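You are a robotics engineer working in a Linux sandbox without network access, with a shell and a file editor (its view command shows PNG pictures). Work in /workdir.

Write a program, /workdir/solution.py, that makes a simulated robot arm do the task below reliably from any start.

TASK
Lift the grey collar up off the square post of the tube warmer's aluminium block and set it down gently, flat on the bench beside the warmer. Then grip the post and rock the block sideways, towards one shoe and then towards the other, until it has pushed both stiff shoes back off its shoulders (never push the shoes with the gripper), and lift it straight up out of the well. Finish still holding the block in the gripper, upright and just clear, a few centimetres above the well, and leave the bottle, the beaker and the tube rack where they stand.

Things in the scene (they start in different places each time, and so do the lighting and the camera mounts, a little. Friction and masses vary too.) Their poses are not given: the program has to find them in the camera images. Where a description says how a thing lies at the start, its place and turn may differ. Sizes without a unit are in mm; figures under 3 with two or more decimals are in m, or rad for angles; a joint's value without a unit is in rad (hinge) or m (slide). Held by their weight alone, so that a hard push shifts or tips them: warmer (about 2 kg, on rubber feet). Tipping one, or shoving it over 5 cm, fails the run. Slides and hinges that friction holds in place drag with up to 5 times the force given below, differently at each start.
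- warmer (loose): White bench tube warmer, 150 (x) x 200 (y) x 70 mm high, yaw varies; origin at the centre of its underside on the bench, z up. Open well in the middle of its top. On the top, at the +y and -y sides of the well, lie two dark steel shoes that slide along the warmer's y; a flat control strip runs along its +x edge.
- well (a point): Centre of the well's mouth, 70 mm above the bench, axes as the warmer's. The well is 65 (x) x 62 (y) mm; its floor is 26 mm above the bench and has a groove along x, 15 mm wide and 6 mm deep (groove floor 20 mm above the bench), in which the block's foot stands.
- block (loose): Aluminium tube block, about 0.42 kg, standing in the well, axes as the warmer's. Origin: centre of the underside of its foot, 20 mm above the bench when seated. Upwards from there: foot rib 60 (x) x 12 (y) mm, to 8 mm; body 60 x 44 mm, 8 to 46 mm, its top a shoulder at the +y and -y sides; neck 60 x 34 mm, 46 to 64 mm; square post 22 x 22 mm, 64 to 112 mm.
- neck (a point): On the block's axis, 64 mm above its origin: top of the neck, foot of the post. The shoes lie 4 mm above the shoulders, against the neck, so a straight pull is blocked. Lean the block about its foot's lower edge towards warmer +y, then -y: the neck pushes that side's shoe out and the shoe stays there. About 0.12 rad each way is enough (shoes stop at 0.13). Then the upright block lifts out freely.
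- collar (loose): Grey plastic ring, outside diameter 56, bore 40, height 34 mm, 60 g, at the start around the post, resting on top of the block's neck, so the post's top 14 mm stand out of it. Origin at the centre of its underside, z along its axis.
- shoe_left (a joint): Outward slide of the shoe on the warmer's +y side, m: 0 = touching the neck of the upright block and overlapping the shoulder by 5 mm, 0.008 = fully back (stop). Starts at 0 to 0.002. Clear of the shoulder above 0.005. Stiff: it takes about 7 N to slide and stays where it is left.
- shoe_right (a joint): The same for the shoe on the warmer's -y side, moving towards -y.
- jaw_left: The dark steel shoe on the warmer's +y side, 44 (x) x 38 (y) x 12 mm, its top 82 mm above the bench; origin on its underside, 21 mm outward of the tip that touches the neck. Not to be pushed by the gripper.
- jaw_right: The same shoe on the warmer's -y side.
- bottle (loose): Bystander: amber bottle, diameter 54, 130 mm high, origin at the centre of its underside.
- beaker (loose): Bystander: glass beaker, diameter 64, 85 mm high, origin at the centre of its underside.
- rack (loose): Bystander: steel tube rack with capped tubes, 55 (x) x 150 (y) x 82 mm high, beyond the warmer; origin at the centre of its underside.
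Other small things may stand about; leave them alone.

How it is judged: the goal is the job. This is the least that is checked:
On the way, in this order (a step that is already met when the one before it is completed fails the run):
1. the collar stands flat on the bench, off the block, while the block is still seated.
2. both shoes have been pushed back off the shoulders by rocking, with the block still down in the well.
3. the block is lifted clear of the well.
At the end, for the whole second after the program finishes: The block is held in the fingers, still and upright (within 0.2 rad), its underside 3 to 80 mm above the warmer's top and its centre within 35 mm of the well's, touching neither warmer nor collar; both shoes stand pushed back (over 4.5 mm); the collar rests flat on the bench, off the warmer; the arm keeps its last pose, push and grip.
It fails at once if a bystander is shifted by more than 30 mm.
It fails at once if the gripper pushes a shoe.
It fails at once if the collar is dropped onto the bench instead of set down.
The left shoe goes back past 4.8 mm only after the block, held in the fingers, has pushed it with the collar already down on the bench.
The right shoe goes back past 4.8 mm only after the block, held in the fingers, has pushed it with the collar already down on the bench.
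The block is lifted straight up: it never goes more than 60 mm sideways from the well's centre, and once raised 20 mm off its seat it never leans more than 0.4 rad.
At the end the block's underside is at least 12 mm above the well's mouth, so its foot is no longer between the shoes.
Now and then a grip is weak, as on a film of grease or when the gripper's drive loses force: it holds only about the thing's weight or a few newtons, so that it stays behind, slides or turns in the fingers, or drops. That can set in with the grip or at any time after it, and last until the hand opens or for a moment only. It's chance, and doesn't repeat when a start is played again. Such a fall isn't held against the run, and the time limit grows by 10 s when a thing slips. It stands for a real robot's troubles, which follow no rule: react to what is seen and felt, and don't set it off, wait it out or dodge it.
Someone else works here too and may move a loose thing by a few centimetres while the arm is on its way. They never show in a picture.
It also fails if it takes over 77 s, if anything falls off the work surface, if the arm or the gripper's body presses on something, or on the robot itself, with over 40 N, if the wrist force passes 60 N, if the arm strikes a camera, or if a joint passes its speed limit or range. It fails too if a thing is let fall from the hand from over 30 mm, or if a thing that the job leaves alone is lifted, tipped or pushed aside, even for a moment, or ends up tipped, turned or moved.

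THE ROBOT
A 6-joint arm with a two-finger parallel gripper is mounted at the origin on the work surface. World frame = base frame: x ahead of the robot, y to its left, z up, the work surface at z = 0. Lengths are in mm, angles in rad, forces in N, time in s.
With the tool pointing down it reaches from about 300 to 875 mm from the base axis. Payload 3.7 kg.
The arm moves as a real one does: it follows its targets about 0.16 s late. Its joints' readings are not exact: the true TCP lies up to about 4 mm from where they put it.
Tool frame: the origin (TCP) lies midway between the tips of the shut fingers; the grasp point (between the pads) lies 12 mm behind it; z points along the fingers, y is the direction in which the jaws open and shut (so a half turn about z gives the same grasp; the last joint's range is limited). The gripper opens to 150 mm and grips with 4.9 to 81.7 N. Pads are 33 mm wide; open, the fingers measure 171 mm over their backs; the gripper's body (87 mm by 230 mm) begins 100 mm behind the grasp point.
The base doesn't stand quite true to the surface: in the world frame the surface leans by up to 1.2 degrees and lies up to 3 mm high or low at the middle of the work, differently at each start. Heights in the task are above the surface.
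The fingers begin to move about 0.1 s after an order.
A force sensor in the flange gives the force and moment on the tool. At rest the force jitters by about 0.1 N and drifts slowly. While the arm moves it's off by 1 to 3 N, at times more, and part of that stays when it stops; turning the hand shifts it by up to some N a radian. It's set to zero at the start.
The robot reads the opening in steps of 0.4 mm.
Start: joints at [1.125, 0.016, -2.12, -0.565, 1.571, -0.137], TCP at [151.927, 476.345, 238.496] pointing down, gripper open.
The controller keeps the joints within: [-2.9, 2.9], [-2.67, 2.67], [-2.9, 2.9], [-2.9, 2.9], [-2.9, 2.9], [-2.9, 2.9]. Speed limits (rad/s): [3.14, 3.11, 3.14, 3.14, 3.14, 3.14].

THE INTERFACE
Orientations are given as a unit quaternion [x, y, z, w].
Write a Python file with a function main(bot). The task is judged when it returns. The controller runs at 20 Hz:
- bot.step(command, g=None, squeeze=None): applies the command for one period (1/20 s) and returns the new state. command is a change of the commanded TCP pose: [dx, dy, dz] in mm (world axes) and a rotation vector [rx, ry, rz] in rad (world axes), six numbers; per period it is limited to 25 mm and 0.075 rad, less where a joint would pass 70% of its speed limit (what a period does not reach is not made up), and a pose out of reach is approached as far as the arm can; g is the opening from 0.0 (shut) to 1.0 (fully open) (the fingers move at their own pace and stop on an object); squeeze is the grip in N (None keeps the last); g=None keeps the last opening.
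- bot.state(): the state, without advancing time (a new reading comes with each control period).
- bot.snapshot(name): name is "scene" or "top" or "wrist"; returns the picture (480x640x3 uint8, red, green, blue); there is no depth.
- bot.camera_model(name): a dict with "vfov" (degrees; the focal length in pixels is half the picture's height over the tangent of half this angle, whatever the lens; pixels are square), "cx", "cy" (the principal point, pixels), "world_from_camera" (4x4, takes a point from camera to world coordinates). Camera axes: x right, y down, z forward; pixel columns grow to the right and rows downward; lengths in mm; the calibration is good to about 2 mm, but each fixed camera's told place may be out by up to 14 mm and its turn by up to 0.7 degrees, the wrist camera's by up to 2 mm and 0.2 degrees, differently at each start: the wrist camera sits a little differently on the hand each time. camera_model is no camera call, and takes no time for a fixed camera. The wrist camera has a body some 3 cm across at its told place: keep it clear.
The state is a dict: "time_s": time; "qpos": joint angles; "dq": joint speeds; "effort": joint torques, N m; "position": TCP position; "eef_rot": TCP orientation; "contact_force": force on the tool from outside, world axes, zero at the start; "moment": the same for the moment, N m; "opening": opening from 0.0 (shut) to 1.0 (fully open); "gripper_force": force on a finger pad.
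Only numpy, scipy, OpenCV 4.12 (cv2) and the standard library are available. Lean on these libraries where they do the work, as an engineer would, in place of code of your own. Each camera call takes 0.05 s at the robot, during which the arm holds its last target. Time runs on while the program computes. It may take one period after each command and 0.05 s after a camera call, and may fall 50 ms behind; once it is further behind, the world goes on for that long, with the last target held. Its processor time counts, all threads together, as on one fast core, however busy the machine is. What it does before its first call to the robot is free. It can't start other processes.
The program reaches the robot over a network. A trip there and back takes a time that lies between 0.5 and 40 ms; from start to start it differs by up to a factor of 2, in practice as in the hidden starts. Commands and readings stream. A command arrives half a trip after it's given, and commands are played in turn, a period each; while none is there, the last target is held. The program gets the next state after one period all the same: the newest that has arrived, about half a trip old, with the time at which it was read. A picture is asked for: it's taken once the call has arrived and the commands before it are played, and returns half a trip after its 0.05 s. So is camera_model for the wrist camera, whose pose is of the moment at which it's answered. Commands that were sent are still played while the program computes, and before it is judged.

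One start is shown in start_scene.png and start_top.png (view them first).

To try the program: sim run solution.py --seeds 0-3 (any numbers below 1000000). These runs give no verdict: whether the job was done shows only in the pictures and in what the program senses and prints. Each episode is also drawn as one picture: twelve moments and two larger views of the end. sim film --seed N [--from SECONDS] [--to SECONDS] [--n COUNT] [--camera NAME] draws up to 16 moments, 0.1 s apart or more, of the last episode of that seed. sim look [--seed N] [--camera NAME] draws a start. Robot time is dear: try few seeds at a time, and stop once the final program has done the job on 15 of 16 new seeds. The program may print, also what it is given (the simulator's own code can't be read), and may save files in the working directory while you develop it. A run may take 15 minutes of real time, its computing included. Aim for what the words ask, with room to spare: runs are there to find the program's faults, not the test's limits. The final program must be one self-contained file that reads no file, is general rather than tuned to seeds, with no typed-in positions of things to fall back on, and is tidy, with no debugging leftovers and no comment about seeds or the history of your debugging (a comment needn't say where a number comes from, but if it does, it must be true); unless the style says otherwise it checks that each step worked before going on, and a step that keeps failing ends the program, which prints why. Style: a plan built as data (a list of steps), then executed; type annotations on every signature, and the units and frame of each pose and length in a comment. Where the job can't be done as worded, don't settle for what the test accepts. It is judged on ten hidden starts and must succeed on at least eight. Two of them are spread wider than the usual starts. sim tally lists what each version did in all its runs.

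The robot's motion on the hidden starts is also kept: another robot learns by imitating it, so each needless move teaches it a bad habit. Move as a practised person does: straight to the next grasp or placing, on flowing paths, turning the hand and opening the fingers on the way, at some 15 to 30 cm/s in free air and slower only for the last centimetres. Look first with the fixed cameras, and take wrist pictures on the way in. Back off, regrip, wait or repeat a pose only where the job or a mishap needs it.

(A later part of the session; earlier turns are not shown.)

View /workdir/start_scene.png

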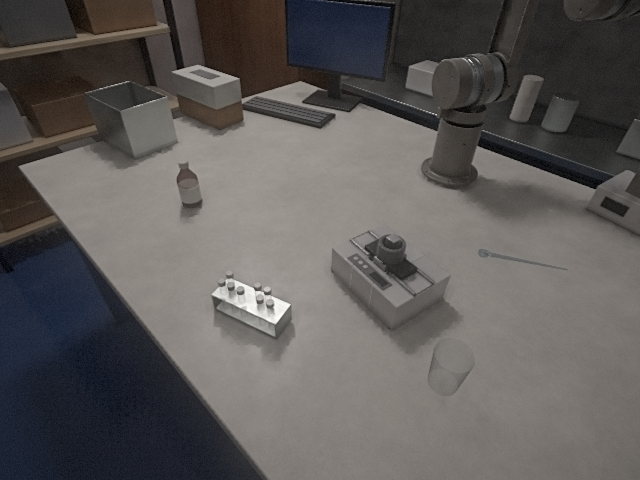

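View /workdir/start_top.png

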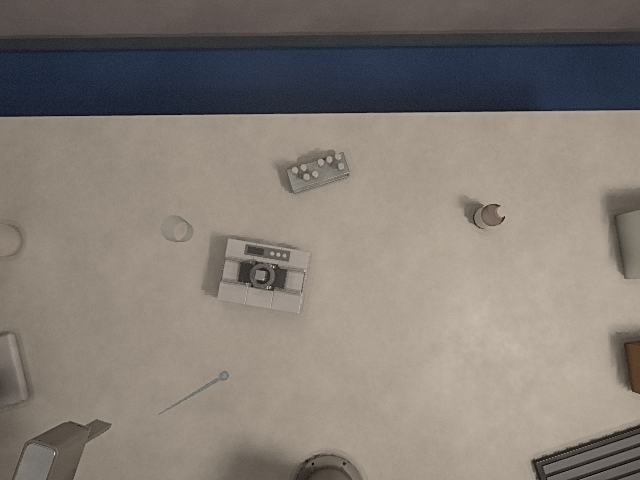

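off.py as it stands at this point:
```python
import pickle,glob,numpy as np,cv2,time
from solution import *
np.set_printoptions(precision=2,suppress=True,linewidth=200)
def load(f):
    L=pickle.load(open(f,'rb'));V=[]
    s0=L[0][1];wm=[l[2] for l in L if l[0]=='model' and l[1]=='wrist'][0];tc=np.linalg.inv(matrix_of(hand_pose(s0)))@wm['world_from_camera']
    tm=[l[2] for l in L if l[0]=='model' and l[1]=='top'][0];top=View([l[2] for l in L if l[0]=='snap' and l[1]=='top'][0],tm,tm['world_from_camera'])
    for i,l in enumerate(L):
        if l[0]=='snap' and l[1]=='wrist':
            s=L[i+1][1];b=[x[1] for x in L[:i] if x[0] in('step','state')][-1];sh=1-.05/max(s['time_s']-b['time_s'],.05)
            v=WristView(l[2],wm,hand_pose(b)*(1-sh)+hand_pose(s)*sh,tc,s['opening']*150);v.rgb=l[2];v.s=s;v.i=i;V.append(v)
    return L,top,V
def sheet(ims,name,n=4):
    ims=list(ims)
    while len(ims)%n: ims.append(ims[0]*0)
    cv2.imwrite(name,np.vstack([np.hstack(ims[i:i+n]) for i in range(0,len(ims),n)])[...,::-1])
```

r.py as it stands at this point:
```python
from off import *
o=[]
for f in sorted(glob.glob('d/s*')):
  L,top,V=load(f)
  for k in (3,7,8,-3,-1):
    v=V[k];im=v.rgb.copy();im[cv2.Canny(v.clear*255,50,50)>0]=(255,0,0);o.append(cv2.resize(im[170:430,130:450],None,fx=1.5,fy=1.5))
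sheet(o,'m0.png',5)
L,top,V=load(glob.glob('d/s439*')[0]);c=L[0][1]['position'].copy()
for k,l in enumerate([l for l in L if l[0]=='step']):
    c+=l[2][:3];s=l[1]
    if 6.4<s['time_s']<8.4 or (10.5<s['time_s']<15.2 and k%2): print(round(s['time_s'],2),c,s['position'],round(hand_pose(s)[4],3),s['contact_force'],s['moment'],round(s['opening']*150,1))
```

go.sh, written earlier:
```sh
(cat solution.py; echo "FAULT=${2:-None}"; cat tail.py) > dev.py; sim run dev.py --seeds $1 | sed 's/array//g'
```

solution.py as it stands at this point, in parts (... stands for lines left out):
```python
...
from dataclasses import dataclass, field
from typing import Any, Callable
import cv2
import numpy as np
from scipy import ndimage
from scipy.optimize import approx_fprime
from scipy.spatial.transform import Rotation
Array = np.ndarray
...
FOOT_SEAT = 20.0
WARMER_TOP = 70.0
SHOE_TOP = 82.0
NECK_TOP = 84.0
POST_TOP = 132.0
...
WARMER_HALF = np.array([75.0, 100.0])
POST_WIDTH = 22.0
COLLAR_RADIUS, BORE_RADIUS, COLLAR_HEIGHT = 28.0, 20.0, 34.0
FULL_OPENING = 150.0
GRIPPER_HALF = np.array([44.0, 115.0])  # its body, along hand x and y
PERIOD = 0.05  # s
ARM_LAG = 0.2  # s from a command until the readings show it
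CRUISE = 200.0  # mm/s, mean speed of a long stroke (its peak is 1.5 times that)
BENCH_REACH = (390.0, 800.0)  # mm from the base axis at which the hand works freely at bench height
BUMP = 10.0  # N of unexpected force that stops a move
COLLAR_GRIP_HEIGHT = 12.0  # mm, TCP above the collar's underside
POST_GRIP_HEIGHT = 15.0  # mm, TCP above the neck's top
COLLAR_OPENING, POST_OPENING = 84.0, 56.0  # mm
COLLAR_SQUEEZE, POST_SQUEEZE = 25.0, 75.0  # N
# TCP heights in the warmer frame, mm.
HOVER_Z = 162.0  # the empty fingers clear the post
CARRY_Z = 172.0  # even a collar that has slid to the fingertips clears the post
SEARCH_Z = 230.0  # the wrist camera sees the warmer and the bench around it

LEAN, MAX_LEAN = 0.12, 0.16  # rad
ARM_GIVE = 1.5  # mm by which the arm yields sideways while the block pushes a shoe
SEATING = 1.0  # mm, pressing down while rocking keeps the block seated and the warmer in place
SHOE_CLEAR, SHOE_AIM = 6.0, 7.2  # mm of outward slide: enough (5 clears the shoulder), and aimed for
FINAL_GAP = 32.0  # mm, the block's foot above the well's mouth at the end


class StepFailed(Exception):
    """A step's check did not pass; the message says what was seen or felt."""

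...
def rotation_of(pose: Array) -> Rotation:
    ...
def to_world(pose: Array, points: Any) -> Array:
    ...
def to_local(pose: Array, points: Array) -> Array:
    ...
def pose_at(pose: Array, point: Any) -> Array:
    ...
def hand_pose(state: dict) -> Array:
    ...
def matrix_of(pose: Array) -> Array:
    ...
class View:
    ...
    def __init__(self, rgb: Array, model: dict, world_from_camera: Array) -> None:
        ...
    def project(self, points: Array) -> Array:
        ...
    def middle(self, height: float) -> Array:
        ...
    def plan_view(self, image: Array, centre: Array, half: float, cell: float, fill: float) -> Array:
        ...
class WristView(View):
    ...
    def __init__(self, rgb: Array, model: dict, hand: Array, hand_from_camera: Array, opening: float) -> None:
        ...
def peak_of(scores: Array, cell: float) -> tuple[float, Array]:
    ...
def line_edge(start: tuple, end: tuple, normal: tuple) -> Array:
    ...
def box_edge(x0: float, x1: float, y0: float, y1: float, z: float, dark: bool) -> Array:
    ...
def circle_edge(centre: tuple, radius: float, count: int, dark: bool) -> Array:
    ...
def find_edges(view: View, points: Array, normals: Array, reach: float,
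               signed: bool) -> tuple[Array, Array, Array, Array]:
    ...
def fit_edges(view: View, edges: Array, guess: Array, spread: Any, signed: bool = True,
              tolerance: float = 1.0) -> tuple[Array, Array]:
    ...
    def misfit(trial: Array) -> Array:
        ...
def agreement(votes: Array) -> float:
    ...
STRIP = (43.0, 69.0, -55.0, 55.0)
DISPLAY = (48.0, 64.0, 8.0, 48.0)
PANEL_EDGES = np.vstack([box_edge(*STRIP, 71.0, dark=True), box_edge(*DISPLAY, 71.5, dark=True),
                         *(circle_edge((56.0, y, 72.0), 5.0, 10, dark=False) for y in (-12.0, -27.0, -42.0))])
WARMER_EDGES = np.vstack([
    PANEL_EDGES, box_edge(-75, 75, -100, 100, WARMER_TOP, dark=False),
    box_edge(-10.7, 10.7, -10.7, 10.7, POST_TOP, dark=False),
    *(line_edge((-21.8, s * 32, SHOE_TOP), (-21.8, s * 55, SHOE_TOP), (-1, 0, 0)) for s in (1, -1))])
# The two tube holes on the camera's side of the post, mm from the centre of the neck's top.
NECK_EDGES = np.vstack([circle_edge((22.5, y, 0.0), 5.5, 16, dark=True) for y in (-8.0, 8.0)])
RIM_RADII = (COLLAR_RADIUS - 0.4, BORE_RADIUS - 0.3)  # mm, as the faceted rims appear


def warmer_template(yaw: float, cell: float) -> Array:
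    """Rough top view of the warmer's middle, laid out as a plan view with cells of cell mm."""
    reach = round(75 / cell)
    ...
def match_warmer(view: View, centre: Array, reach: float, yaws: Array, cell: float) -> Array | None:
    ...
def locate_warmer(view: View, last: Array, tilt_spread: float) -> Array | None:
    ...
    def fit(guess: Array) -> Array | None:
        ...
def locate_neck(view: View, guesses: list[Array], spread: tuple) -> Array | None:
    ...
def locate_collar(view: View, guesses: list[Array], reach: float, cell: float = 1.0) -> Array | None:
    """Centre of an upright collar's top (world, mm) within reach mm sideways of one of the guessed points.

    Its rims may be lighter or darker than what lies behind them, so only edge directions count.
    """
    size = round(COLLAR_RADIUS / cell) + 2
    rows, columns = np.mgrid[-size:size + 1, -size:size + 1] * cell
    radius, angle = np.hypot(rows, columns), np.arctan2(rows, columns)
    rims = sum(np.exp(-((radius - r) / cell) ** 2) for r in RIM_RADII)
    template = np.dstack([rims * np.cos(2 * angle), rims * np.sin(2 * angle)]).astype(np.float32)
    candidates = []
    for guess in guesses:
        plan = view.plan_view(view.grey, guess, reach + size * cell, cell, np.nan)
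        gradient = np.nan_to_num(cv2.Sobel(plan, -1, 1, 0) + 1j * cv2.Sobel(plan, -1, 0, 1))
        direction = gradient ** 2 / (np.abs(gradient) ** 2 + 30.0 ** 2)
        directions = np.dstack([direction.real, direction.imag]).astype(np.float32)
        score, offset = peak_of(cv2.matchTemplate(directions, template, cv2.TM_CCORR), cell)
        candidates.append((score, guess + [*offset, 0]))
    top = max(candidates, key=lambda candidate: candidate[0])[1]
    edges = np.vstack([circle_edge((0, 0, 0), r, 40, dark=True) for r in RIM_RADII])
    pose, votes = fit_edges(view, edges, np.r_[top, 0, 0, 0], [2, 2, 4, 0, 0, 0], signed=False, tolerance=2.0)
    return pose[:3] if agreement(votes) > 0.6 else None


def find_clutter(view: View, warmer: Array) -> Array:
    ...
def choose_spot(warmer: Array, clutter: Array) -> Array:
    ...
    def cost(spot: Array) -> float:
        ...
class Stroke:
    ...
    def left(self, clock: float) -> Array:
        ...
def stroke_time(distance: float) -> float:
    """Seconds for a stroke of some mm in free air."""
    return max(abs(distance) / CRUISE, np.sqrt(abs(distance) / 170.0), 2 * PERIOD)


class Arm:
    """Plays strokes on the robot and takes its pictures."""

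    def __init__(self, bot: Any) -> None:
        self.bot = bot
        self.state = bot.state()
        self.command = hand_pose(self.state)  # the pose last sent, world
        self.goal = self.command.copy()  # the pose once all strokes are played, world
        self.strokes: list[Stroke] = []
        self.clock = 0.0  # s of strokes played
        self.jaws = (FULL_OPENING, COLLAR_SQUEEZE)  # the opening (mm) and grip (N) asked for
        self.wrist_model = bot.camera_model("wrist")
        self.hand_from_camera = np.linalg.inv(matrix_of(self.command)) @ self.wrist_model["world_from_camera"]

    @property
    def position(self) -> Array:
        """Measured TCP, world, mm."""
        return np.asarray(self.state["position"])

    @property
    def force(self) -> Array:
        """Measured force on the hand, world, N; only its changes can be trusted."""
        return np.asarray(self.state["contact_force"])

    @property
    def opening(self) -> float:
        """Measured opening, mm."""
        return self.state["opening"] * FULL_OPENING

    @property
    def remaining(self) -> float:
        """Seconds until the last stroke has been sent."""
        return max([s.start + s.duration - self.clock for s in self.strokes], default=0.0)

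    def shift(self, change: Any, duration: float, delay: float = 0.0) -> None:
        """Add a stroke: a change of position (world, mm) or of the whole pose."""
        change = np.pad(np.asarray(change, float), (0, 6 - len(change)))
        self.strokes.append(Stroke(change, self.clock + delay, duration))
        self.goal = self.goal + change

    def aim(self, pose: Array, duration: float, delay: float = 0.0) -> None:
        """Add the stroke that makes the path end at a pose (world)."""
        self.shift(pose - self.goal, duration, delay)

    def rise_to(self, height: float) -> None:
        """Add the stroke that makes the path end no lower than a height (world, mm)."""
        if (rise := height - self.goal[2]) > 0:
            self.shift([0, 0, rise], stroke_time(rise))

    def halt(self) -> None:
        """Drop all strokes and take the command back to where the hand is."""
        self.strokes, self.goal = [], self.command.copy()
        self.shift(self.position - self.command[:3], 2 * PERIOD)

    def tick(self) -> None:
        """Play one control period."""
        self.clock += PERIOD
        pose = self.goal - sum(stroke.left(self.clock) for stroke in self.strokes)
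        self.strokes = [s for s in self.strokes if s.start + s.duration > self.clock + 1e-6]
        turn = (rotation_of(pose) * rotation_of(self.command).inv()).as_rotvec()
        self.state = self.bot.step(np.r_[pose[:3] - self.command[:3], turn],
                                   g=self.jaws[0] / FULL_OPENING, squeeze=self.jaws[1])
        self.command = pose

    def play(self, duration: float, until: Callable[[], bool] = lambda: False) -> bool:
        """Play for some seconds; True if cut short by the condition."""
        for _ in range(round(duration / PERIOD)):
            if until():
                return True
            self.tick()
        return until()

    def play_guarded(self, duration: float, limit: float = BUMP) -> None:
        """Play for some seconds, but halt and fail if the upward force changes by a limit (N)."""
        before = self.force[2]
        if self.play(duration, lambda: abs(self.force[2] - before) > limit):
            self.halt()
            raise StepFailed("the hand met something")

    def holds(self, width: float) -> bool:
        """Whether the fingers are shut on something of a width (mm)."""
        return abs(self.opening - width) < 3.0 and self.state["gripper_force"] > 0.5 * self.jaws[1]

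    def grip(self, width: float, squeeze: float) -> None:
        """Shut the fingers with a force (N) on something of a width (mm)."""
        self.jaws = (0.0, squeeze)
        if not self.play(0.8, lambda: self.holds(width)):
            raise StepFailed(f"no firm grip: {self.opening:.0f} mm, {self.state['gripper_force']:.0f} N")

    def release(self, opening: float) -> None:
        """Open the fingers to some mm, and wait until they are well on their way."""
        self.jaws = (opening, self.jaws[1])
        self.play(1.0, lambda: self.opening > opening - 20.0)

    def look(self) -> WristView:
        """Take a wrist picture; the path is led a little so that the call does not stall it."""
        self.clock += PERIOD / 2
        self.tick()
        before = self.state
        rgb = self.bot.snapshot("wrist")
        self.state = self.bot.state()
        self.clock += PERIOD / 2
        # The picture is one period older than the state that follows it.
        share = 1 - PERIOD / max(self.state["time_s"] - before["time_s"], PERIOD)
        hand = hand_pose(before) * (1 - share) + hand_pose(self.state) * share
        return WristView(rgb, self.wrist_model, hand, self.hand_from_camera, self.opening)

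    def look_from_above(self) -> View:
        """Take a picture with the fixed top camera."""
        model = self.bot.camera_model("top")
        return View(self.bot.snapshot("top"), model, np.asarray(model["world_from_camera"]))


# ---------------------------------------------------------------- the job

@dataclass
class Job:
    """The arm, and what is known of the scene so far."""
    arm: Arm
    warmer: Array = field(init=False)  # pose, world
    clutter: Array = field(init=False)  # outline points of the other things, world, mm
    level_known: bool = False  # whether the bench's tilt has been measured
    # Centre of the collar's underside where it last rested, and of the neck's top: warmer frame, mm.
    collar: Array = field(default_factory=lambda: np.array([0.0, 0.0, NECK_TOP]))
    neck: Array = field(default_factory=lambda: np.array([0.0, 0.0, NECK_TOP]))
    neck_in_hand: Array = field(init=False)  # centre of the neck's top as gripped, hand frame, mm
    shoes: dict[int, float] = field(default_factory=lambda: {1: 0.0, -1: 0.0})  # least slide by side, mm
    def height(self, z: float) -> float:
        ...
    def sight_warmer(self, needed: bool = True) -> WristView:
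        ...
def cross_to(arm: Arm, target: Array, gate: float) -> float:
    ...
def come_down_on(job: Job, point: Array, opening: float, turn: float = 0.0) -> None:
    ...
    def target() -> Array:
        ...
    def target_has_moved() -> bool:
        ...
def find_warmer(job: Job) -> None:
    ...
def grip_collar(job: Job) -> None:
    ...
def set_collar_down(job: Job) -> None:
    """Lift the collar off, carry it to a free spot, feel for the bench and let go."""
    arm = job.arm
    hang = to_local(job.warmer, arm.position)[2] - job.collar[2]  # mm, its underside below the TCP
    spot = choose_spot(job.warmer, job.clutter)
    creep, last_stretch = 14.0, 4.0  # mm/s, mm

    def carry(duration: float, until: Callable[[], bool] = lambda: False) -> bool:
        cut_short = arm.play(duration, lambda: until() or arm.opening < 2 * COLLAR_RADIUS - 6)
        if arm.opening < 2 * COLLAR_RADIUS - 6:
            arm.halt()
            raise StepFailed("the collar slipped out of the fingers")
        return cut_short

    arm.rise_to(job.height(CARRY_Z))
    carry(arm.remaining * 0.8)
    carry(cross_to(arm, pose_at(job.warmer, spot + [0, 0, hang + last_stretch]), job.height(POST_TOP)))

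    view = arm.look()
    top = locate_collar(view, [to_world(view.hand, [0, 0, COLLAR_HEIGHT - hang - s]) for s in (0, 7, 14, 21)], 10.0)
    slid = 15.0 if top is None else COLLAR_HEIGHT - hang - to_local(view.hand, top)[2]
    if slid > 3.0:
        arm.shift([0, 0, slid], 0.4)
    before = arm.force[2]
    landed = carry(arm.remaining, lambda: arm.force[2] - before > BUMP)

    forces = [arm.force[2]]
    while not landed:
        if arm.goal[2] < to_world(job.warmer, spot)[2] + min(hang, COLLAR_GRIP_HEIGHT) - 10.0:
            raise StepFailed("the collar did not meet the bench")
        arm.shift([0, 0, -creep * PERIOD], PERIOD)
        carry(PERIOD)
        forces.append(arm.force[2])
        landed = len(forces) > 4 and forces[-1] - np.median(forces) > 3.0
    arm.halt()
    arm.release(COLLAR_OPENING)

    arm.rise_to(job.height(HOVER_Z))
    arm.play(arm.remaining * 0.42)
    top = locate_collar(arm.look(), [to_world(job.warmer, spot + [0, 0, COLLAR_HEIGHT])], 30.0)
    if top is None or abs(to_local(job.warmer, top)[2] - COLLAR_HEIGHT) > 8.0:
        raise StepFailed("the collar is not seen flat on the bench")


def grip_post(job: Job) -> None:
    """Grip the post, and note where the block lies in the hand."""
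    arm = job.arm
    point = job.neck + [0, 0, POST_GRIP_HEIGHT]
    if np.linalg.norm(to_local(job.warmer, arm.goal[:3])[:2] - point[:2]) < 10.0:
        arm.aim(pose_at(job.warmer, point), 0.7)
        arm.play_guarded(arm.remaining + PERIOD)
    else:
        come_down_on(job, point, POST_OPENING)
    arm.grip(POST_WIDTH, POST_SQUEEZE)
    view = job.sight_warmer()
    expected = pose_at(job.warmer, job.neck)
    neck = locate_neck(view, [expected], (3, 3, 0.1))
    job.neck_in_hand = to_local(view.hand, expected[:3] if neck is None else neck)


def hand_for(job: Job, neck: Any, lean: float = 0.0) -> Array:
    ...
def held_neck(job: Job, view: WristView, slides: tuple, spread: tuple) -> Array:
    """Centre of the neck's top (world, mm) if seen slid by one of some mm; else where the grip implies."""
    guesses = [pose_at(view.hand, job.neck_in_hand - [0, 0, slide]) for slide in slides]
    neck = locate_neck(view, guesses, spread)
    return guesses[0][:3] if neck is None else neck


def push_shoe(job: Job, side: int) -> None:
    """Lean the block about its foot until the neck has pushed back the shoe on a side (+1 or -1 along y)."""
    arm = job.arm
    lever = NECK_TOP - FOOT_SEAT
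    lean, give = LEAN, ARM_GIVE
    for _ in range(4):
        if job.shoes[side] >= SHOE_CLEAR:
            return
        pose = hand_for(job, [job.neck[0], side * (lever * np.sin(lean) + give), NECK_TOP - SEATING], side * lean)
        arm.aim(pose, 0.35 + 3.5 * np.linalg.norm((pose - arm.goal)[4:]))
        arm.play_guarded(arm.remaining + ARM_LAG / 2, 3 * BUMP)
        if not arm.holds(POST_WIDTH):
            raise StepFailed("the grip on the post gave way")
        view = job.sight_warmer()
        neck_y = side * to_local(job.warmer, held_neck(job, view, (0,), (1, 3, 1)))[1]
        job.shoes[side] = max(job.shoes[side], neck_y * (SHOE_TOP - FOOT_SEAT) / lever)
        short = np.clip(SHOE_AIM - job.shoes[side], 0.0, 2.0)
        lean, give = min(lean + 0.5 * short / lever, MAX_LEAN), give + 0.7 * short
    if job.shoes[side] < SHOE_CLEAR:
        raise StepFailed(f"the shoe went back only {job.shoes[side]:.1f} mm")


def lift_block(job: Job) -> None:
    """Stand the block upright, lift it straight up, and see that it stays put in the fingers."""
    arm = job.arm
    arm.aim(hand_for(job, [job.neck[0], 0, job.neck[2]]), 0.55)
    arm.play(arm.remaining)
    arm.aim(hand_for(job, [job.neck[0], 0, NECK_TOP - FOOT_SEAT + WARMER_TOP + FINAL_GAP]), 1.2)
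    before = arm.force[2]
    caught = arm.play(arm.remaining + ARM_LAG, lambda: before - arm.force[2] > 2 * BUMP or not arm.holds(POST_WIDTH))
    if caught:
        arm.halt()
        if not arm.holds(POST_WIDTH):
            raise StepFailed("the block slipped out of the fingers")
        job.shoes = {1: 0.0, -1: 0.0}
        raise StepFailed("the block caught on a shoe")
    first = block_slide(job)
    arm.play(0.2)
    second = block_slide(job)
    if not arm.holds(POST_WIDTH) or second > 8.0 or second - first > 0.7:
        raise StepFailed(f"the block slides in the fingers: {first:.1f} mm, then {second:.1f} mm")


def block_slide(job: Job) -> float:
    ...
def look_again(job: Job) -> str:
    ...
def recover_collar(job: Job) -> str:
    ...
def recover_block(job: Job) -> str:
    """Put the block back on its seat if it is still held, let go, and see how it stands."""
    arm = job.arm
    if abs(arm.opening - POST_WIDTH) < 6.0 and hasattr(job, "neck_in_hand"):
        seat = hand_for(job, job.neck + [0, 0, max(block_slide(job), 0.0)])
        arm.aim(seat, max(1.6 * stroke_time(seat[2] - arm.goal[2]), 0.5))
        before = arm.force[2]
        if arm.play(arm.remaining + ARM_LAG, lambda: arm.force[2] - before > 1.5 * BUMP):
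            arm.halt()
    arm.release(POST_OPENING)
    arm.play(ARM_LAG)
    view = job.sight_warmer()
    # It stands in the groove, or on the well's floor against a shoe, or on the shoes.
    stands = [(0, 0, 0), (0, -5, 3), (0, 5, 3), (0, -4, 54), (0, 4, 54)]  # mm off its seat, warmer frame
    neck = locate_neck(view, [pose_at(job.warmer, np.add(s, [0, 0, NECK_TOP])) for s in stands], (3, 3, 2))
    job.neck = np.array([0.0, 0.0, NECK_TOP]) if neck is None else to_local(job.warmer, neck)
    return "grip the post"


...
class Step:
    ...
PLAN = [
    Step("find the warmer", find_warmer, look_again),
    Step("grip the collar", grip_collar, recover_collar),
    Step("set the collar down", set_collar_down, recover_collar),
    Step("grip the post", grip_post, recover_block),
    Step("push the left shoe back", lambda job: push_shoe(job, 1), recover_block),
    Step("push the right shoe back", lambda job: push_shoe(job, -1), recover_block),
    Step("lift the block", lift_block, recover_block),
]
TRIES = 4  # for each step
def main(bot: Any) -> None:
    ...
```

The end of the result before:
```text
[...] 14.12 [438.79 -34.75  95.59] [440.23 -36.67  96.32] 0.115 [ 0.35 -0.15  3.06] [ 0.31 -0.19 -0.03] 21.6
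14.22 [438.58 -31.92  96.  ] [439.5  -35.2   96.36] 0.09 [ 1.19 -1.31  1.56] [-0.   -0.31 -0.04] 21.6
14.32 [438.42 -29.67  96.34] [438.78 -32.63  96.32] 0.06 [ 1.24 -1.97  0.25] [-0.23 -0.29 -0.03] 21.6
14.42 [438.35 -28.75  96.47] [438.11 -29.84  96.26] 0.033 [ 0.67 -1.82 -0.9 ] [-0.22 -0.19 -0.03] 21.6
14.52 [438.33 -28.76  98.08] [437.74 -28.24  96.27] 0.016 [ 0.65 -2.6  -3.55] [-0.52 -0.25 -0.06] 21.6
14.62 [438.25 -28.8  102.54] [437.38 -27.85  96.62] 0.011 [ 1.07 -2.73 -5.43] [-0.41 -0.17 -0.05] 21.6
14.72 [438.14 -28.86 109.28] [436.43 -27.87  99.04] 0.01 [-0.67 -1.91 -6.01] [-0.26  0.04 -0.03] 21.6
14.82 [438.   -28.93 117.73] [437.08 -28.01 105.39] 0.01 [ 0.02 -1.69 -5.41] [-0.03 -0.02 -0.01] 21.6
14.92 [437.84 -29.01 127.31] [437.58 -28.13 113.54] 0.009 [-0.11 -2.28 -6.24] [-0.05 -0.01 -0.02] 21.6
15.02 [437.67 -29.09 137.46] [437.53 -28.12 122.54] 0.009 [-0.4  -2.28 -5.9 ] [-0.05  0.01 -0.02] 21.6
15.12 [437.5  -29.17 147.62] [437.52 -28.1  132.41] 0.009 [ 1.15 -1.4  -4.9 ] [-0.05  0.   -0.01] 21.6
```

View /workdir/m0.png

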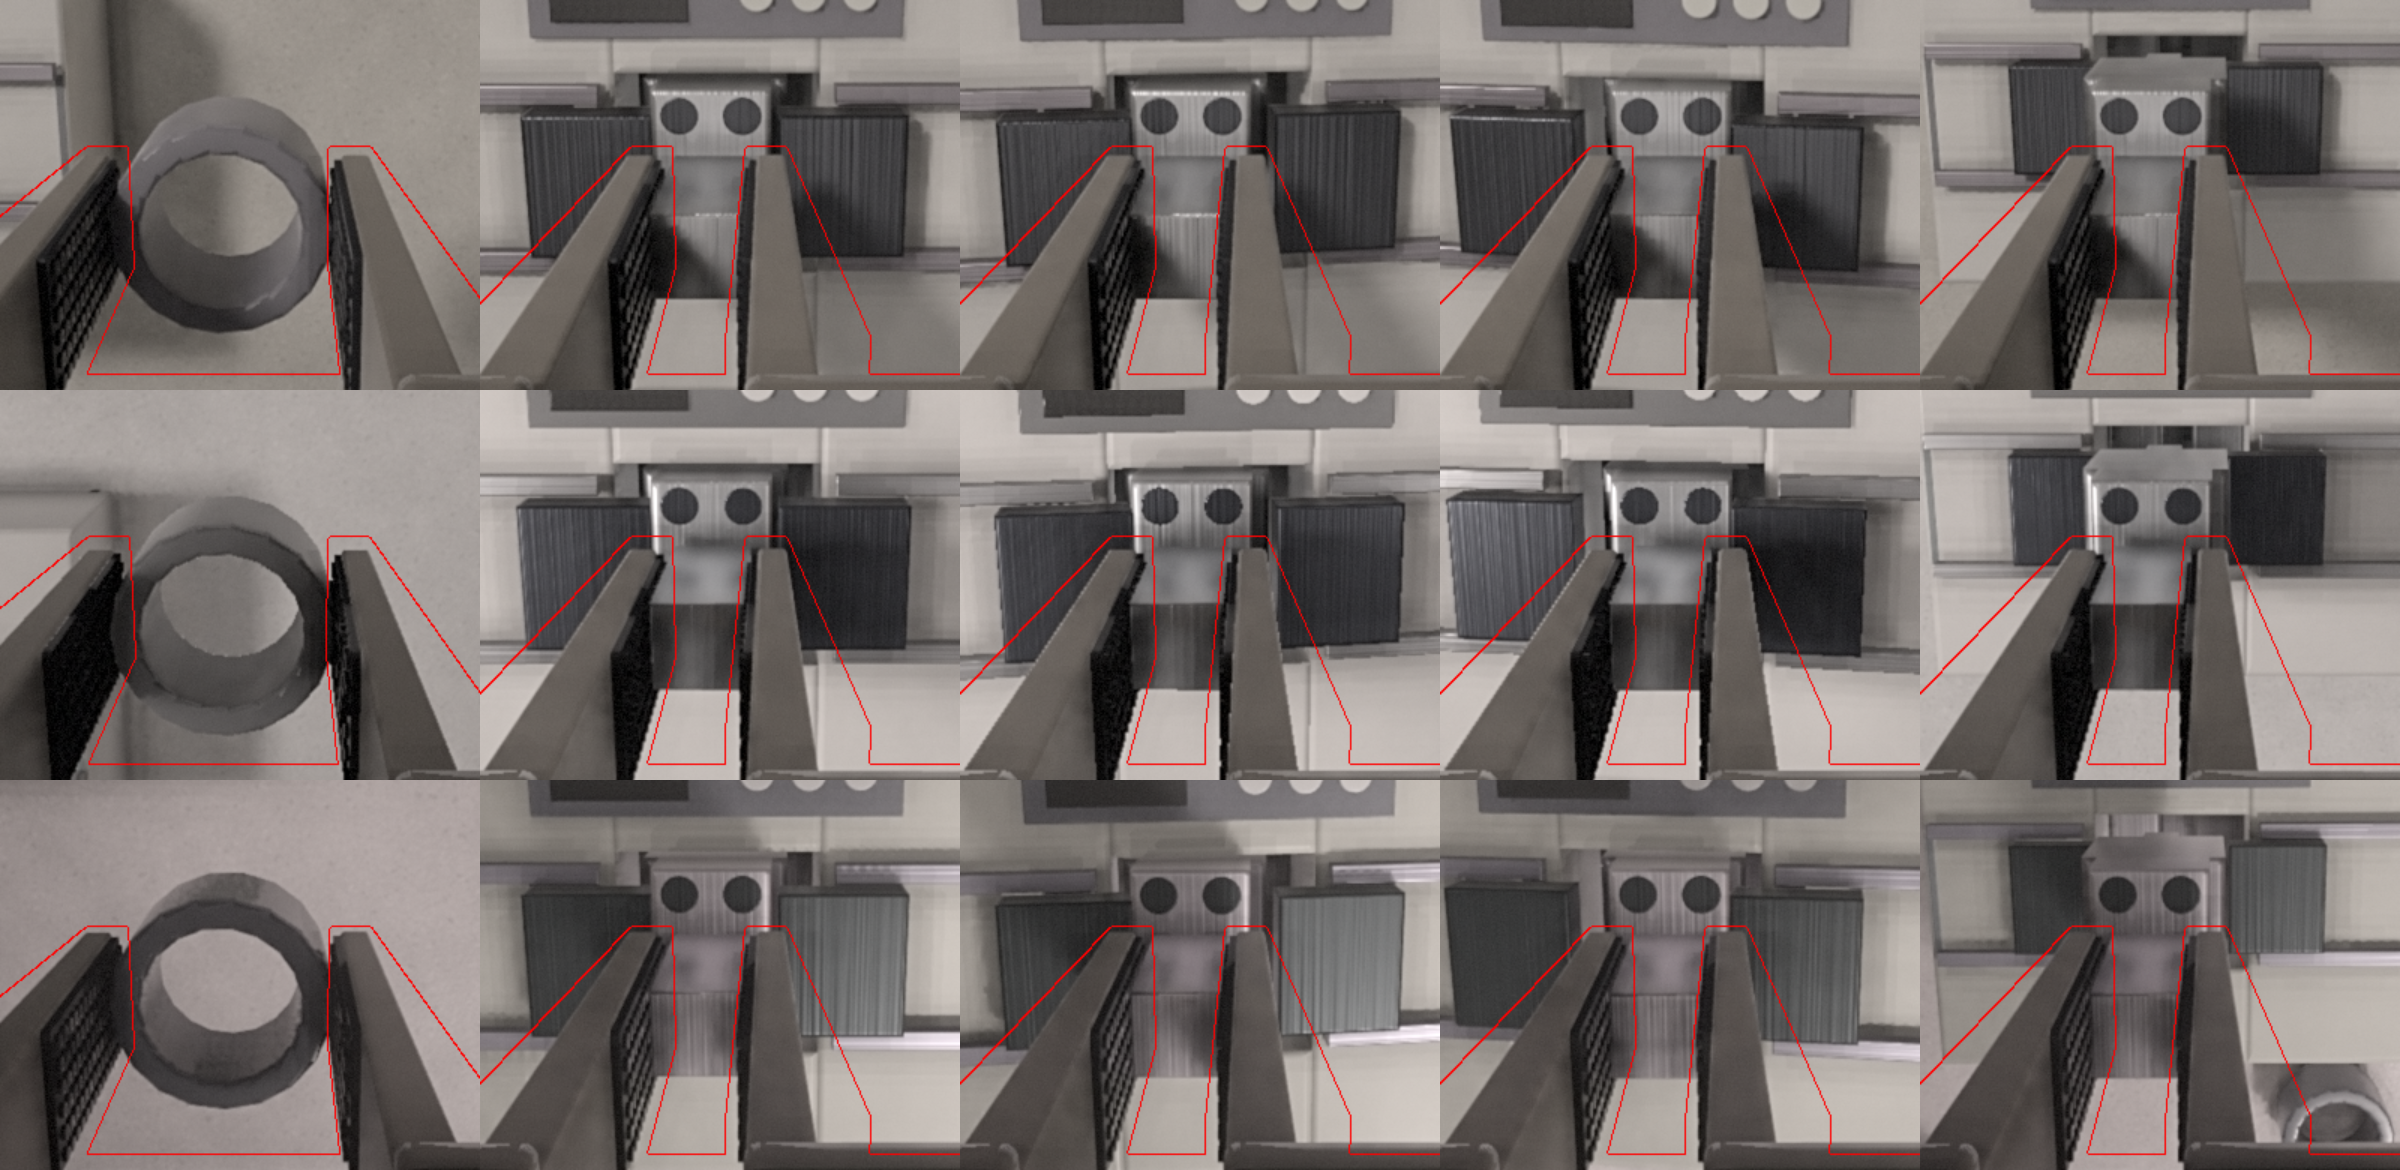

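```bash
cd /workdir; cat > ed.py <<'E'
s=open('solution.py').read()
def rep(a,b):
    global s
    assert s.count(a)==1,a
    s=s.replace(a,b)
def between(a,b,new):
    global s
    i=s.index(a);j=s.index(b,i);s=s[:i]+new+s[j:]
def save(): open('solution.py','w').write(s)
E
python3 - <<'E'
exec(open('ed.py').read())
rep("(-8.0, 8.0)","(-9.0, 9.0)")
between("LEAN, MAX_LEAN","SHOE_CLEAR,",'''LEAN, MAX_LEAN = 0.135, 0.165  # rad; the foot's play in its groove takes up about 0.025
SIDE_FORCE = 5.0  # N, the hand yields beyond this so that the warmer does not slide
SEATING_FORCE = 12.0  # N, pressing down while rocking keeps the block seated and the warmer in place
''')
rep('''    edges = np.vstack([circle_edge((0, 0, 0), r, 40, dark=True) for r in RIM_RADII])
''','''    outer, inner = (circle_edge((0, 0, 0), r, 40, dark=True) for r in RIM_RADII)
    facing = outer[:, 3:5] @ (view.eye - top)[:2] / np.linalg.norm((view.eye - top)[:2])
    lower_rims = np.vstack([outer[facing > 0.6], inner[facing < -0.7]]) - [0, 0, COLLAR_HEIGHT, 0, 0, 0]
    edges = np.vstack([outer, inner, lower_rims])
''')
between("def push_shoe","def lift_block",'''def yield_while_rocking(job: Job, duration: float) -> None:
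    """Play for some seconds, pressing the block on its seat and giving way to sideways force."""
    arm = job.arm
    axes = rotation_of(job.warmer)
    lowest = hand_for(job, job.neck)[2] - 4.0  # world, mm: a sliding grip must not take the fingers to the shoes
    for _ in range(round(duration / PERIOD)):
        _, sideways, up = axes.inv().apply(arm.force - job.free_force)
        if not arm.holds(POST_WIDTH) or np.hypot(sideways, up) > 3.5 * BUMP:
            arm.halt()
            raise StepFailed("the block jams" if arm.holds(POST_WIDTH) else "the grip on the post gave way")
        excess = sideways - np.clip(sideways, -SIDE_FORCE, SIDE_FORCE)
        arm.shift(axes.apply([0, 0.03 * excess, max(0.012 * (up - SEATING_FORCE), lowest - arm.goal[2])]), PERIOD)
        arm.tick()


def push_shoe(job: Job, side: int) -> None:
    """Lean the block about its foot until the neck has pushed back the shoe on a side (+1 or -1 along y)."""
    arm = job.arm
    lever = NECK_TOP - FOOT_SEAT
    lean = LEAN
    for _ in range(4):
        if job.shoes[side] >= SHOE_CLEAR:
            return
        pose = hand_for(job, [job.neck[0], side * lever * np.sin(lean), NECK_TOP], side * lean)
        pose[2] = min(arm.goal[2], pose[2])
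        arm.aim(pose, 0.35 + 3.5 * np.linalg.norm((pose - arm.goal)[4:]))
        yield_while_rocking(job, arm.remaining + ARM_LAG / 2)
        view = job.sight_warmer()
        neck_y = side * to_local(job.warmer, held_neck(job, view, (0,), (1, 3, 1)))[1]
        job.shoes[side] = max(job.shoes[side], neck_y * (SHOE_TOP - FOOT_SEAT) / lever)
        lean = min(lean + (SHOE_AIM - job.shoes[side]) / lever, MAX_LEAN)
    if job.shoes[side] < SHOE_CLEAR:
        raise StepFailed(f"the shoe went back only {job.shoes[side]:.1f} mm")


''')
rep('''    arm.grip(POST_WIDTH, POST_SQUEEZE)
''','''    job.free_force = arm.force
    arm.grip(POST_WIDTH, POST_SQUEEZE)
''')
rep('''    shoes: dict''','''    free_force: Array = field(init=False)  # the force read just before gripping the post, world, N
    shoes: dict''')
rep('''    before = arm.force[2]
    caught = arm.play(arm.remaining + ARM_LAG, lambda: before - arm.force[2] > 2 * BUMP or not arm.holds(POST_WIDTH))
    if caught:
''','''    if arm.play(arm.remaining + ARM_LAG,
                lambda: job.free_force[2] - arm.force[2] > 1.5 * BUMP or not arm.holds(POST_WIDTH)):
''')
rep("14.0, 4.0","12.0, 3.0")
save()
E
cat > r.py <<'E'
from off import *
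import solution as S
A=[];ag=S.agreement
S.agreement=lambda v:(A.append(round(ag(v),2)),ag(v))[1]
for f in sorted(glob.glob('d/s*')):
  L,top,V=load(f);print(f)
  w=match_warmer(top,top.middle(0),360,np.arange(-1.6,1.6,.06),4.)
  for k,v in enumerate(V):
    n=locate_warmer(v,w,.004 if k<2 else 0);print(k,'W',A[-1],end=' ')
    if n is not None:w=n
    t=time.process_time()
    if k==3: c=locate_collar(v,[to_world(v.hand,[0,0,21-z]) for z in (0,7,14,21)],10);print('hand',A[-1],c if c is None else to_local(v.hand,c),end='')
    else:
      c=locate_collar(v,[v.middle(w[2]+z+34) for z in (0,70,77,84,132)],190,1.5);print('search',A[-1],c if c is None else to_local(w,c),round(time.process_time()-t,2),end='')
    if k>6: c=locate_neck(v,[pose_at(v.hand,[0,0,-16])],(3,3,.1));print(' neck',A[-1],c if c is None else to_local(v.hand,c),end='')
    print()
E
OMP_NUM_THREADS=1 python3 r.py; sh go.sh 2-5
```

```text
d/s439_1799217353.pkl
0 W 1.0 search 0.71 [  1.86  -1.49 119.89] 0.13
1 W 0.94 search 0.64 [  1.99  -2.23 117.5 ] 0.13
2 W 0.89 search 0.56 None 0.14
3 W 0.51 hand 0.7 [ 1.65  0.89 22.29]
4 W 0.0 search 0.72 [   2.33 -173.81   33.2 ] 0.17
5 W 0.96 search 0.79 [   3.   -171.82   35.69] 0.16
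6 W 0.98 search 0.83 [   3.   -172.32   34.07] 0.17
7 W 0.9 search 0.25 None 0.17 neck 0.97 [ -0.59   0.83 -16.  ]
8 W 0.96 search 0.88 [   2.44 -174.93   31.97] 0.15 neck 0.97 [ -0.56   0.82 -15.91]
9 W 0.98 search 0.89 [   2.15 -177.78   31.62] 0.17 neck 0.97 [ -0.56   0.84 -15.89]
10 W 0.94 search 0.34 None 0.12 neck 1.0 [ -0.67   0.78 -16.1 ]
11 W 0.99 search 0.81 [   2.35 -176.6    33.33] 0.12 neck 1.0 [ -0.6    0.83 -16.01]
12 W 0.87 search 0.8 [   2.6  -176.28   34.13] 0.12 neck 0.97 [ -0.6    0.82 -16.01]
d/s456_1799217359.pkl
0 W 0.95 search 0.66 [ -1.05   1.85 122.47] 0.16
1 W 0.93 search 0.67 [ -0.1    0.66 121.37] 0.11
2 W 0.96 search 0.74 [ -0.04   0.72 119.84] 0.15
3 W 0.59 hand 0.66 [-1.38  1.11 21.31]
4 W 0.0 search 0.78 [  80.57 -174.21   34.47] 0.12
5 W 0.92 search 0.87 [  80.   -173.04   34.99] 0.12
6 W 0.91 search 0.76 [  79.71 -172.27   36.29] 0.13
7 W 0.96 search 0.33 None 0.12 neck 0.94 [ -0.6    0.7  -16.01]
8 W 0.95 search 0.87 [  80.08 -172.03   34.17] 0.11 neck 0.94 [ -0.62   0.51 -15.94]
9 W 0.97 search 0.88 [  80.19 -172.98   34.57] 0.14 neck 0.97 [ -0.61   0.61 -15.93]
10 W 0.94 search 0.3 None 0.14 neck 0.91 [ -0.59   0.72 -16.1 ]
11 W 0.94 search 0.92 [  80.23 -174.45   33.91] 0.15 neck 0.91 [ -0.6    0.69 -16.01]
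12 W 0.93 search 0.89 [  80.14 -174.18   34.65] 0.15 neck 0.88 [ -0.59   0.69 -16.01]
d/s630_1799217350.pkl
0 W 0.99 search 0.66 [  2.08   0.67 119.21] 0.15
1 W 0.98 search 0.65 [  2.99   0.32 117.83] 0.15
2 W 1.0 search 0.68 [  2.94   0.14 117.89] 0.12
3 W 0.0 hand 0.74 [ 2.61  1.01 20.11]
4 W 0.0 search 0.68 [-133.88  -77.8    34.05] 0.12
5 W 0.94 search 0.29 None 0.12
6 W 1.0 search 0.27 None 0.13
7 W 1.0 search 0.28 None 0.14 neck 1.0 [ -0.11   0.76 -16.01]
8 W 0.88 search 0.29 None 0.13 neck 1.0 [ -0.45   0.83 -15.91]
9 W 0.98 search 0.38 None 0.14 neck 1.0 [ -0.18   1.   -16.13]
10 W 0.97 search 0.39 None 0.13 neck 1.0 [ -0.18   1.13 -16.01]
11 W 1.0 search 0.41 None 0.13 neck 1.0 [ -0.19   1.13 -16.01]
seed 2: ran (16.62 s)
  peaks (forces smoothed over 0.04 s; joint_speed as a share of its limit): {'wrist_N': 18.18, 'joint_speed': 0.31}
  printed:
     0.00 find the warmer           w [466.9  46.8   0. ] [-34.   0.   0.] tcp [-440.3  299.4  237.8] F [0 0 0] [0 0 0]
     3.71 grip the collar           w [455.5  43.6  -2.3] [-33.    0.8  -1.1] tcp [ 0.7  0.3 97.7] F [-3.5 -2.3 -1.7] [0.7 1.3 3.2]
             locate_collar (([  76.8, -164.6,  172.5]), ([-1.4,  1.1, 21.3]))
             locate_collar (([  80.3, -174.1,   34.3]), ([  0.3,  -0.3, -13.3]))
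     7.51 set the collar down       w [455.5  43.6  -2.3] [-33.    0.8  -1.1] tcp [  80.1 -173.7   58.5] F [-2.1 -0.8 -7. ] [ 2.2  2.5 11.9]
             locate_neck (([ 0.1,  1.2, 84. ]), ([ -0.3,   0.6, -14.6]))
     9.76 grip the post             w [455.6  43.5  -0.6] [-33.1   0.8  -1.1] tcp [ 0.3  0.6 98.6] F [-2.2 -1.2 -4. ] [1.2 3.1 0.7] shoes [0. 0.] nih [ -0.3   0.6 -14.6]
             locate_neck (([ 1.3,  7.4, 83. ]), ([ -0.6,   0.7, -15.6]))
    10.76 push the left shoe back   w [455.6  43.7  -0.5] [-33.2   0.8  -1.1] tcp [ 1.7  8.8 98.6] F [-4.7 -7.   0. ] [ 0.   0.3 10.4] shoes [7.1 0. ] nih [ -0.3   0.6 -14.6]
             locate_neck (([ 0.7, -5.8, 82.6]), ([ -0.6,   0.7, -16.1]))
             locate_neck (([ 0.9, -7.4, 82.9]), ([ -0.7,   0.6, -16.1]))
    12.91 push the right shoe back  w [455.7  43.5  -0.6] [-33.1   0.8  -1.1] tcp [  1.5 -10.7  98.7] F [ -0.4  -0.2 -11.5] [10.6 10.7  1.4] shoes [7.1 7.2] nih [ -0.3   0.6 -14.6]
             locate_neck (([ -0.5,   0.8, 165.2]), ([ -0.4,   0.8, -15.5]))
             locate_neck (([ -0.2,   0.9, 165.6]), ([ -0.4,   0.8, -15.5]))
    15.27 lift the block            w [455.7  43.5  -0.6] [-33.1   0.8  -1.1] tcp [  0.2   0.1 181.1] F [  0.   -5.7 -21.3] [5.  0.2 3.1] shoes [7.1 7.2] nih [ -0.3   0.6 -14.6]
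    Done: the collar is on the bench and the block is held above the well.
    END shoes by their ends [7.6, 7.4]
seed 3: ran (16.62 s)
  peaks (forces smoothed over 0.04 s; joint_speed as a share of its limit): {'wrist_N': 18.2, 'joint_speed': 0.32}
  printed:
     0.00 find the warmer           w [440.2 -42.1   0. ] [8. 0. 0.] tcp [-246.2  539.3  237.8] F [0 0 0] [0 0 0]
     3.96 grip the collar           w [439.2 -32.3  -4.3] [ 6.4  0.8 -1.7] tcp [ 0.7 -0.1 97.8] F [-1.2 -3.2 -1.9] [2.  2.5 1.9]
             locate_collar (([   4.2, -164.8,  173.2]), ([ 1.7,  0.9, 22.2]))
             locate_collar (([   2.3, -174. ,   32.8]), ([  1.7,  -0.2, -16.7]))
     7.56 set the collar down       w [439.2 -32.3  -4.3] [ 6.4  0.8 -1.7] tcp [   0.8 -173.8   60.4] F [-2.1 -1.5 -4.8] [ 2.2  2.1 13. ]
             locate_neck (([-0. ,  1.3, 84. ]), ([ -0.8,   0.8, -16.7]))
     9.76 grip the post             w [439.3 -32.5  -4.4] [ 6.5  0.8 -1.7] tcp [  0.7   0.5 100.7] F [-0.8 -2.2 -0.9] [2.2 2.6 2.1] shoes [0. 0.] nih [ -0.8   0.8 -16.7]
             locate_neck (([ 1.2,  7.3, 83.5]), ([ -0.9,   1. , -17.2]))
    10.76 push the left shoe back   w [439.4 -32.   -4.5] [ 6.2  0.8 -1.7] tcp [  2.    8.8 100.7] F [-3.1 -5.8  0. ] [ 1.3  0.  10.4] shoes [7.1 0. ] nih [ -0.8   0.8 -16.7]
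             locate_neck (([ 2.1, -5.9, 83.3]), ([ -0.9,   0.8, -17.5]))
             locate_neck (([ 2.1, -7.4, 83.5]), ([ -0.9,   0.8, -17.5]))
    12.92 push the right shoe back  w [439.2 -32.8  -4. ] [ 6.5  0.8 -1.7] tcp [  3.  -11.1 100.6] F [-0.7 -0.  -2.3] [ 4.9 11.5  4.4] shoes [7.1 7.2] nih [ -0.8   0.8 -16.7]
             locate_neck (([ -0. ,   0.7, 165.8]), ([ -0.8,   0.9, -17.1]))
             locate_neck (([  0.1,   0.5, 166.1]), ([ -0.8,   0.9, -17.1]))
    15.27 lift the block            w [439.2 -32.8  -4. ] [ 6.5  0.8 -1.7] tcp [  0.9  -0.3 183.3] F [ -1.1  -7.1 -18.9] [2.  0.3 0. ] shoes [7.1 7.2] nih [ -0.8   0.8 -16.7]
    Done: the collar is on the bench and the block is held above the well.
    END shoes by their ends [6.9, 7.2]
seed 4: ran (16.65 s, 0.07 s of it while the program computed)
  peaks (forces smoothed over 0.04 s; joint_speed as a share of its limit): {'wrist_N': 17.26, 'joint_speed': 0.33}
  printed:
     0.00 find the warmer           w [618.6 112.2   0. ] [-34.   0.   0.] tcp [-561.4  187.2  237.8] F [0 0 0] [0 0 0]
     4.01 grip the collar           w [630.5 108.    2. ] [-33.7   0.1   0.9] tcp [ 0.5  0.6 97.7] F [-1.4 -0.3 -2.6] [2.7 6.3 1.7]
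             locate_collar (([-128.3,  -74.1,  169.4]), ([ 2.6,  1. , 20.1]))
             locate_collar (([-134. ,  -77.8,   33.9]), ([  3.7,   1.8, -17. ]))
     7.56 set the collar down       w [630.5 108.    2. ] [-33.7   0.1   0.9] tcp [-137.8  -79.6   61.9] F [-2.1 -1.3 -5.3] [ 2.4  1.4 13. ]
             locate_neck (([ 0.3,  1.1, 84. ]), ([ -0.2,   0.8, -16.2]))
     9.72 grip the post             w [630.5 108.    2.5] [-33.8   0.1   0.9] tcp [  0.4   0.4 100.1] F [-3.4 -4.4 -2.1] [0.9 0.3 2. ] shoes [0. 0.] nih [ -0.2   0.8 -16.2]
             locate_neck (([ 1.3,  7.5, 83.4]), ([ -0.4,   0.8, -17. ]))
    10.72 push the left shoe back   w [630.3 107.8   2.2] [-33.9   0.1   0.9] tcp [  1.6   9.  100.4] F [-3.7 -3.7  0. ] [0.  0.  6.2] shoes [7.2 0. ] nih [ -0.2   0.8 -16.2]
             locate_neck (([ 1.1, -6. , 83.6]), ([ -0.4,   0.8, -17.1]))
             locate_neck (([ 1.2, -7.2, 83.5]), ([ -0.5,   0.6, -17.2]))
    12.88 push the right shoe back  w [630.7 108.1   2.4] [-33.7   0.1   0.9] tcp [  1.5 -10.6 100.4] F [-1.  -0.4 -1.7] [7.9 8.6 5.1] shoes [7.2 7. ] nih [ -0.2   0.8 -16.2]
             locate_neck (([ -0.2,   0.6, 165.7]), ([ -0.2,   0.8, -16.6]))
             locate_neck (([ -0.1,   0.6, 165.8]), ([ -0.2,   0.9, -16.8]))
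    15.22 lift the block            w [630.7 108.1   2.4] [-33.7   0.1   0.9] tcp [  0.1  -0.2 182.7] F [ -0.1  -1.9 -21.5] [3.8 1.  0.5] shoes [7.2 7. ] nih [ -0.2   0.8 -16.2]
    Done: the collar is on the bench and the block is held above the well.
    END shoes by their ends [7.1, 6.9]
seed 5: ran (17.02 s)
  peaks (forces smoothed over 0.04 s; joint_speed as a share of its limit): {'wrist_N': 16.53, 'joint_speed': 0.31}
  printed:
     0.00 find the warmer           w [625.1 -48.4   0. ] [-22.   0.   0.] tcp [-576.4  408.3  237.8] F [0 0 0] [0 0 0]
     4.56 grip the collar           w [632.7 -47.6  -1.7] [-17.6   1.6   0.1] tcp [ 0.7  0.1 97.7] F [-1.7 -3.9 -1.2] [4.1 1.8 2.5]
             locate_collar (([-134.4,    4.1,  166.2]), ([-3.5,  1. , 18.6]))
             locate_collar (([-138.7,    1. ,   32.1]), ([ -1.5,  -0. , -16.6]))
     8.11 set the collar down       w [632.7 -47.6  -1.7] [-17.6   1.6   0.1] tcp [-137.3    1.2   59.5] F [-2.9 -1.3 -5.5] [ 2.7  1.4 14.1]
             locate_neck (([-0.1,  0.9, 84. ]), ([ -0.5,   0.2, -16.4]))
    10.22 grip the post             w [632.8 -47.6  -1.7] [-17.8   1.6   0.1] tcp [  0.4   0.6 100.4] F [-1.3 -0.9 -1.8] [1.6 2.6 1.7] shoes [0. 0.] nih [ -0.5   0.2 -16.4]
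             locate_neck (([ 1.2,  7.4, 84. ]), ([ -0.6,   0.4, -16.7]))
    11.22 push the left shoe back   w [632.7 -47.7  -1.9] [-17.8   1.6   0.1] tcp [  1.8   9.4 100.6] F [-5.  -4.6  0. ] [0.  1.6 9.1] shoes [7.2 0. ] nih [ -0.5   0.2 -16.4]
             locate_neck (([ 2. , -6.1, 83.4]), ([ -0.6,   0.3, -16.7]))
             locate_neck (([ 2. , -7.1, 83.5]), ([ -0.6,   0.4, -16.8]))
    13.32 push the right shoe back  w [632.9 -47.6  -1.2] [-17.7   1.6   0.1] tcp [  2.6 -10.1 100. ] F [-0.5 -0.3 -2.5] [7.6 8.4 2.9] shoes [7.2 6.9] nih [ -0.5   0.2 -16.4]
             locate_neck (([ -0.1,   0.7, 165.8]), ([ -0.5,   0.4, -16.8]))
             locate_neck (([  0.1,   0.6, 166.2]), ([ -0.5,   0.3, -16.7]))
    15.68 lift the block            w [632.9 -47.6  -1.2] [-17.7   1.6   0.1] tcp [  0.6   0.3 182.9] F [  0.   -4.  -17.7] [4.6 0.6 2.4] shoes [7.2 6.9] nih [ -0.5   0.2 -16.4]
    Done: the collar is on the bench and the block is held above the well.
    END shoes by their ends [7.5, 6.7]
seed 2 drawn, picture: /workdir/pics/film_14_2.png
seed 3 drawn, picture: /workdir/pics/film_14_3.png
seed 4 drawn, picture: /workdir/pics/film_14_4.png
seed 5 drawn, picture: /workdir/pics/film_14_5.png
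4 run
```

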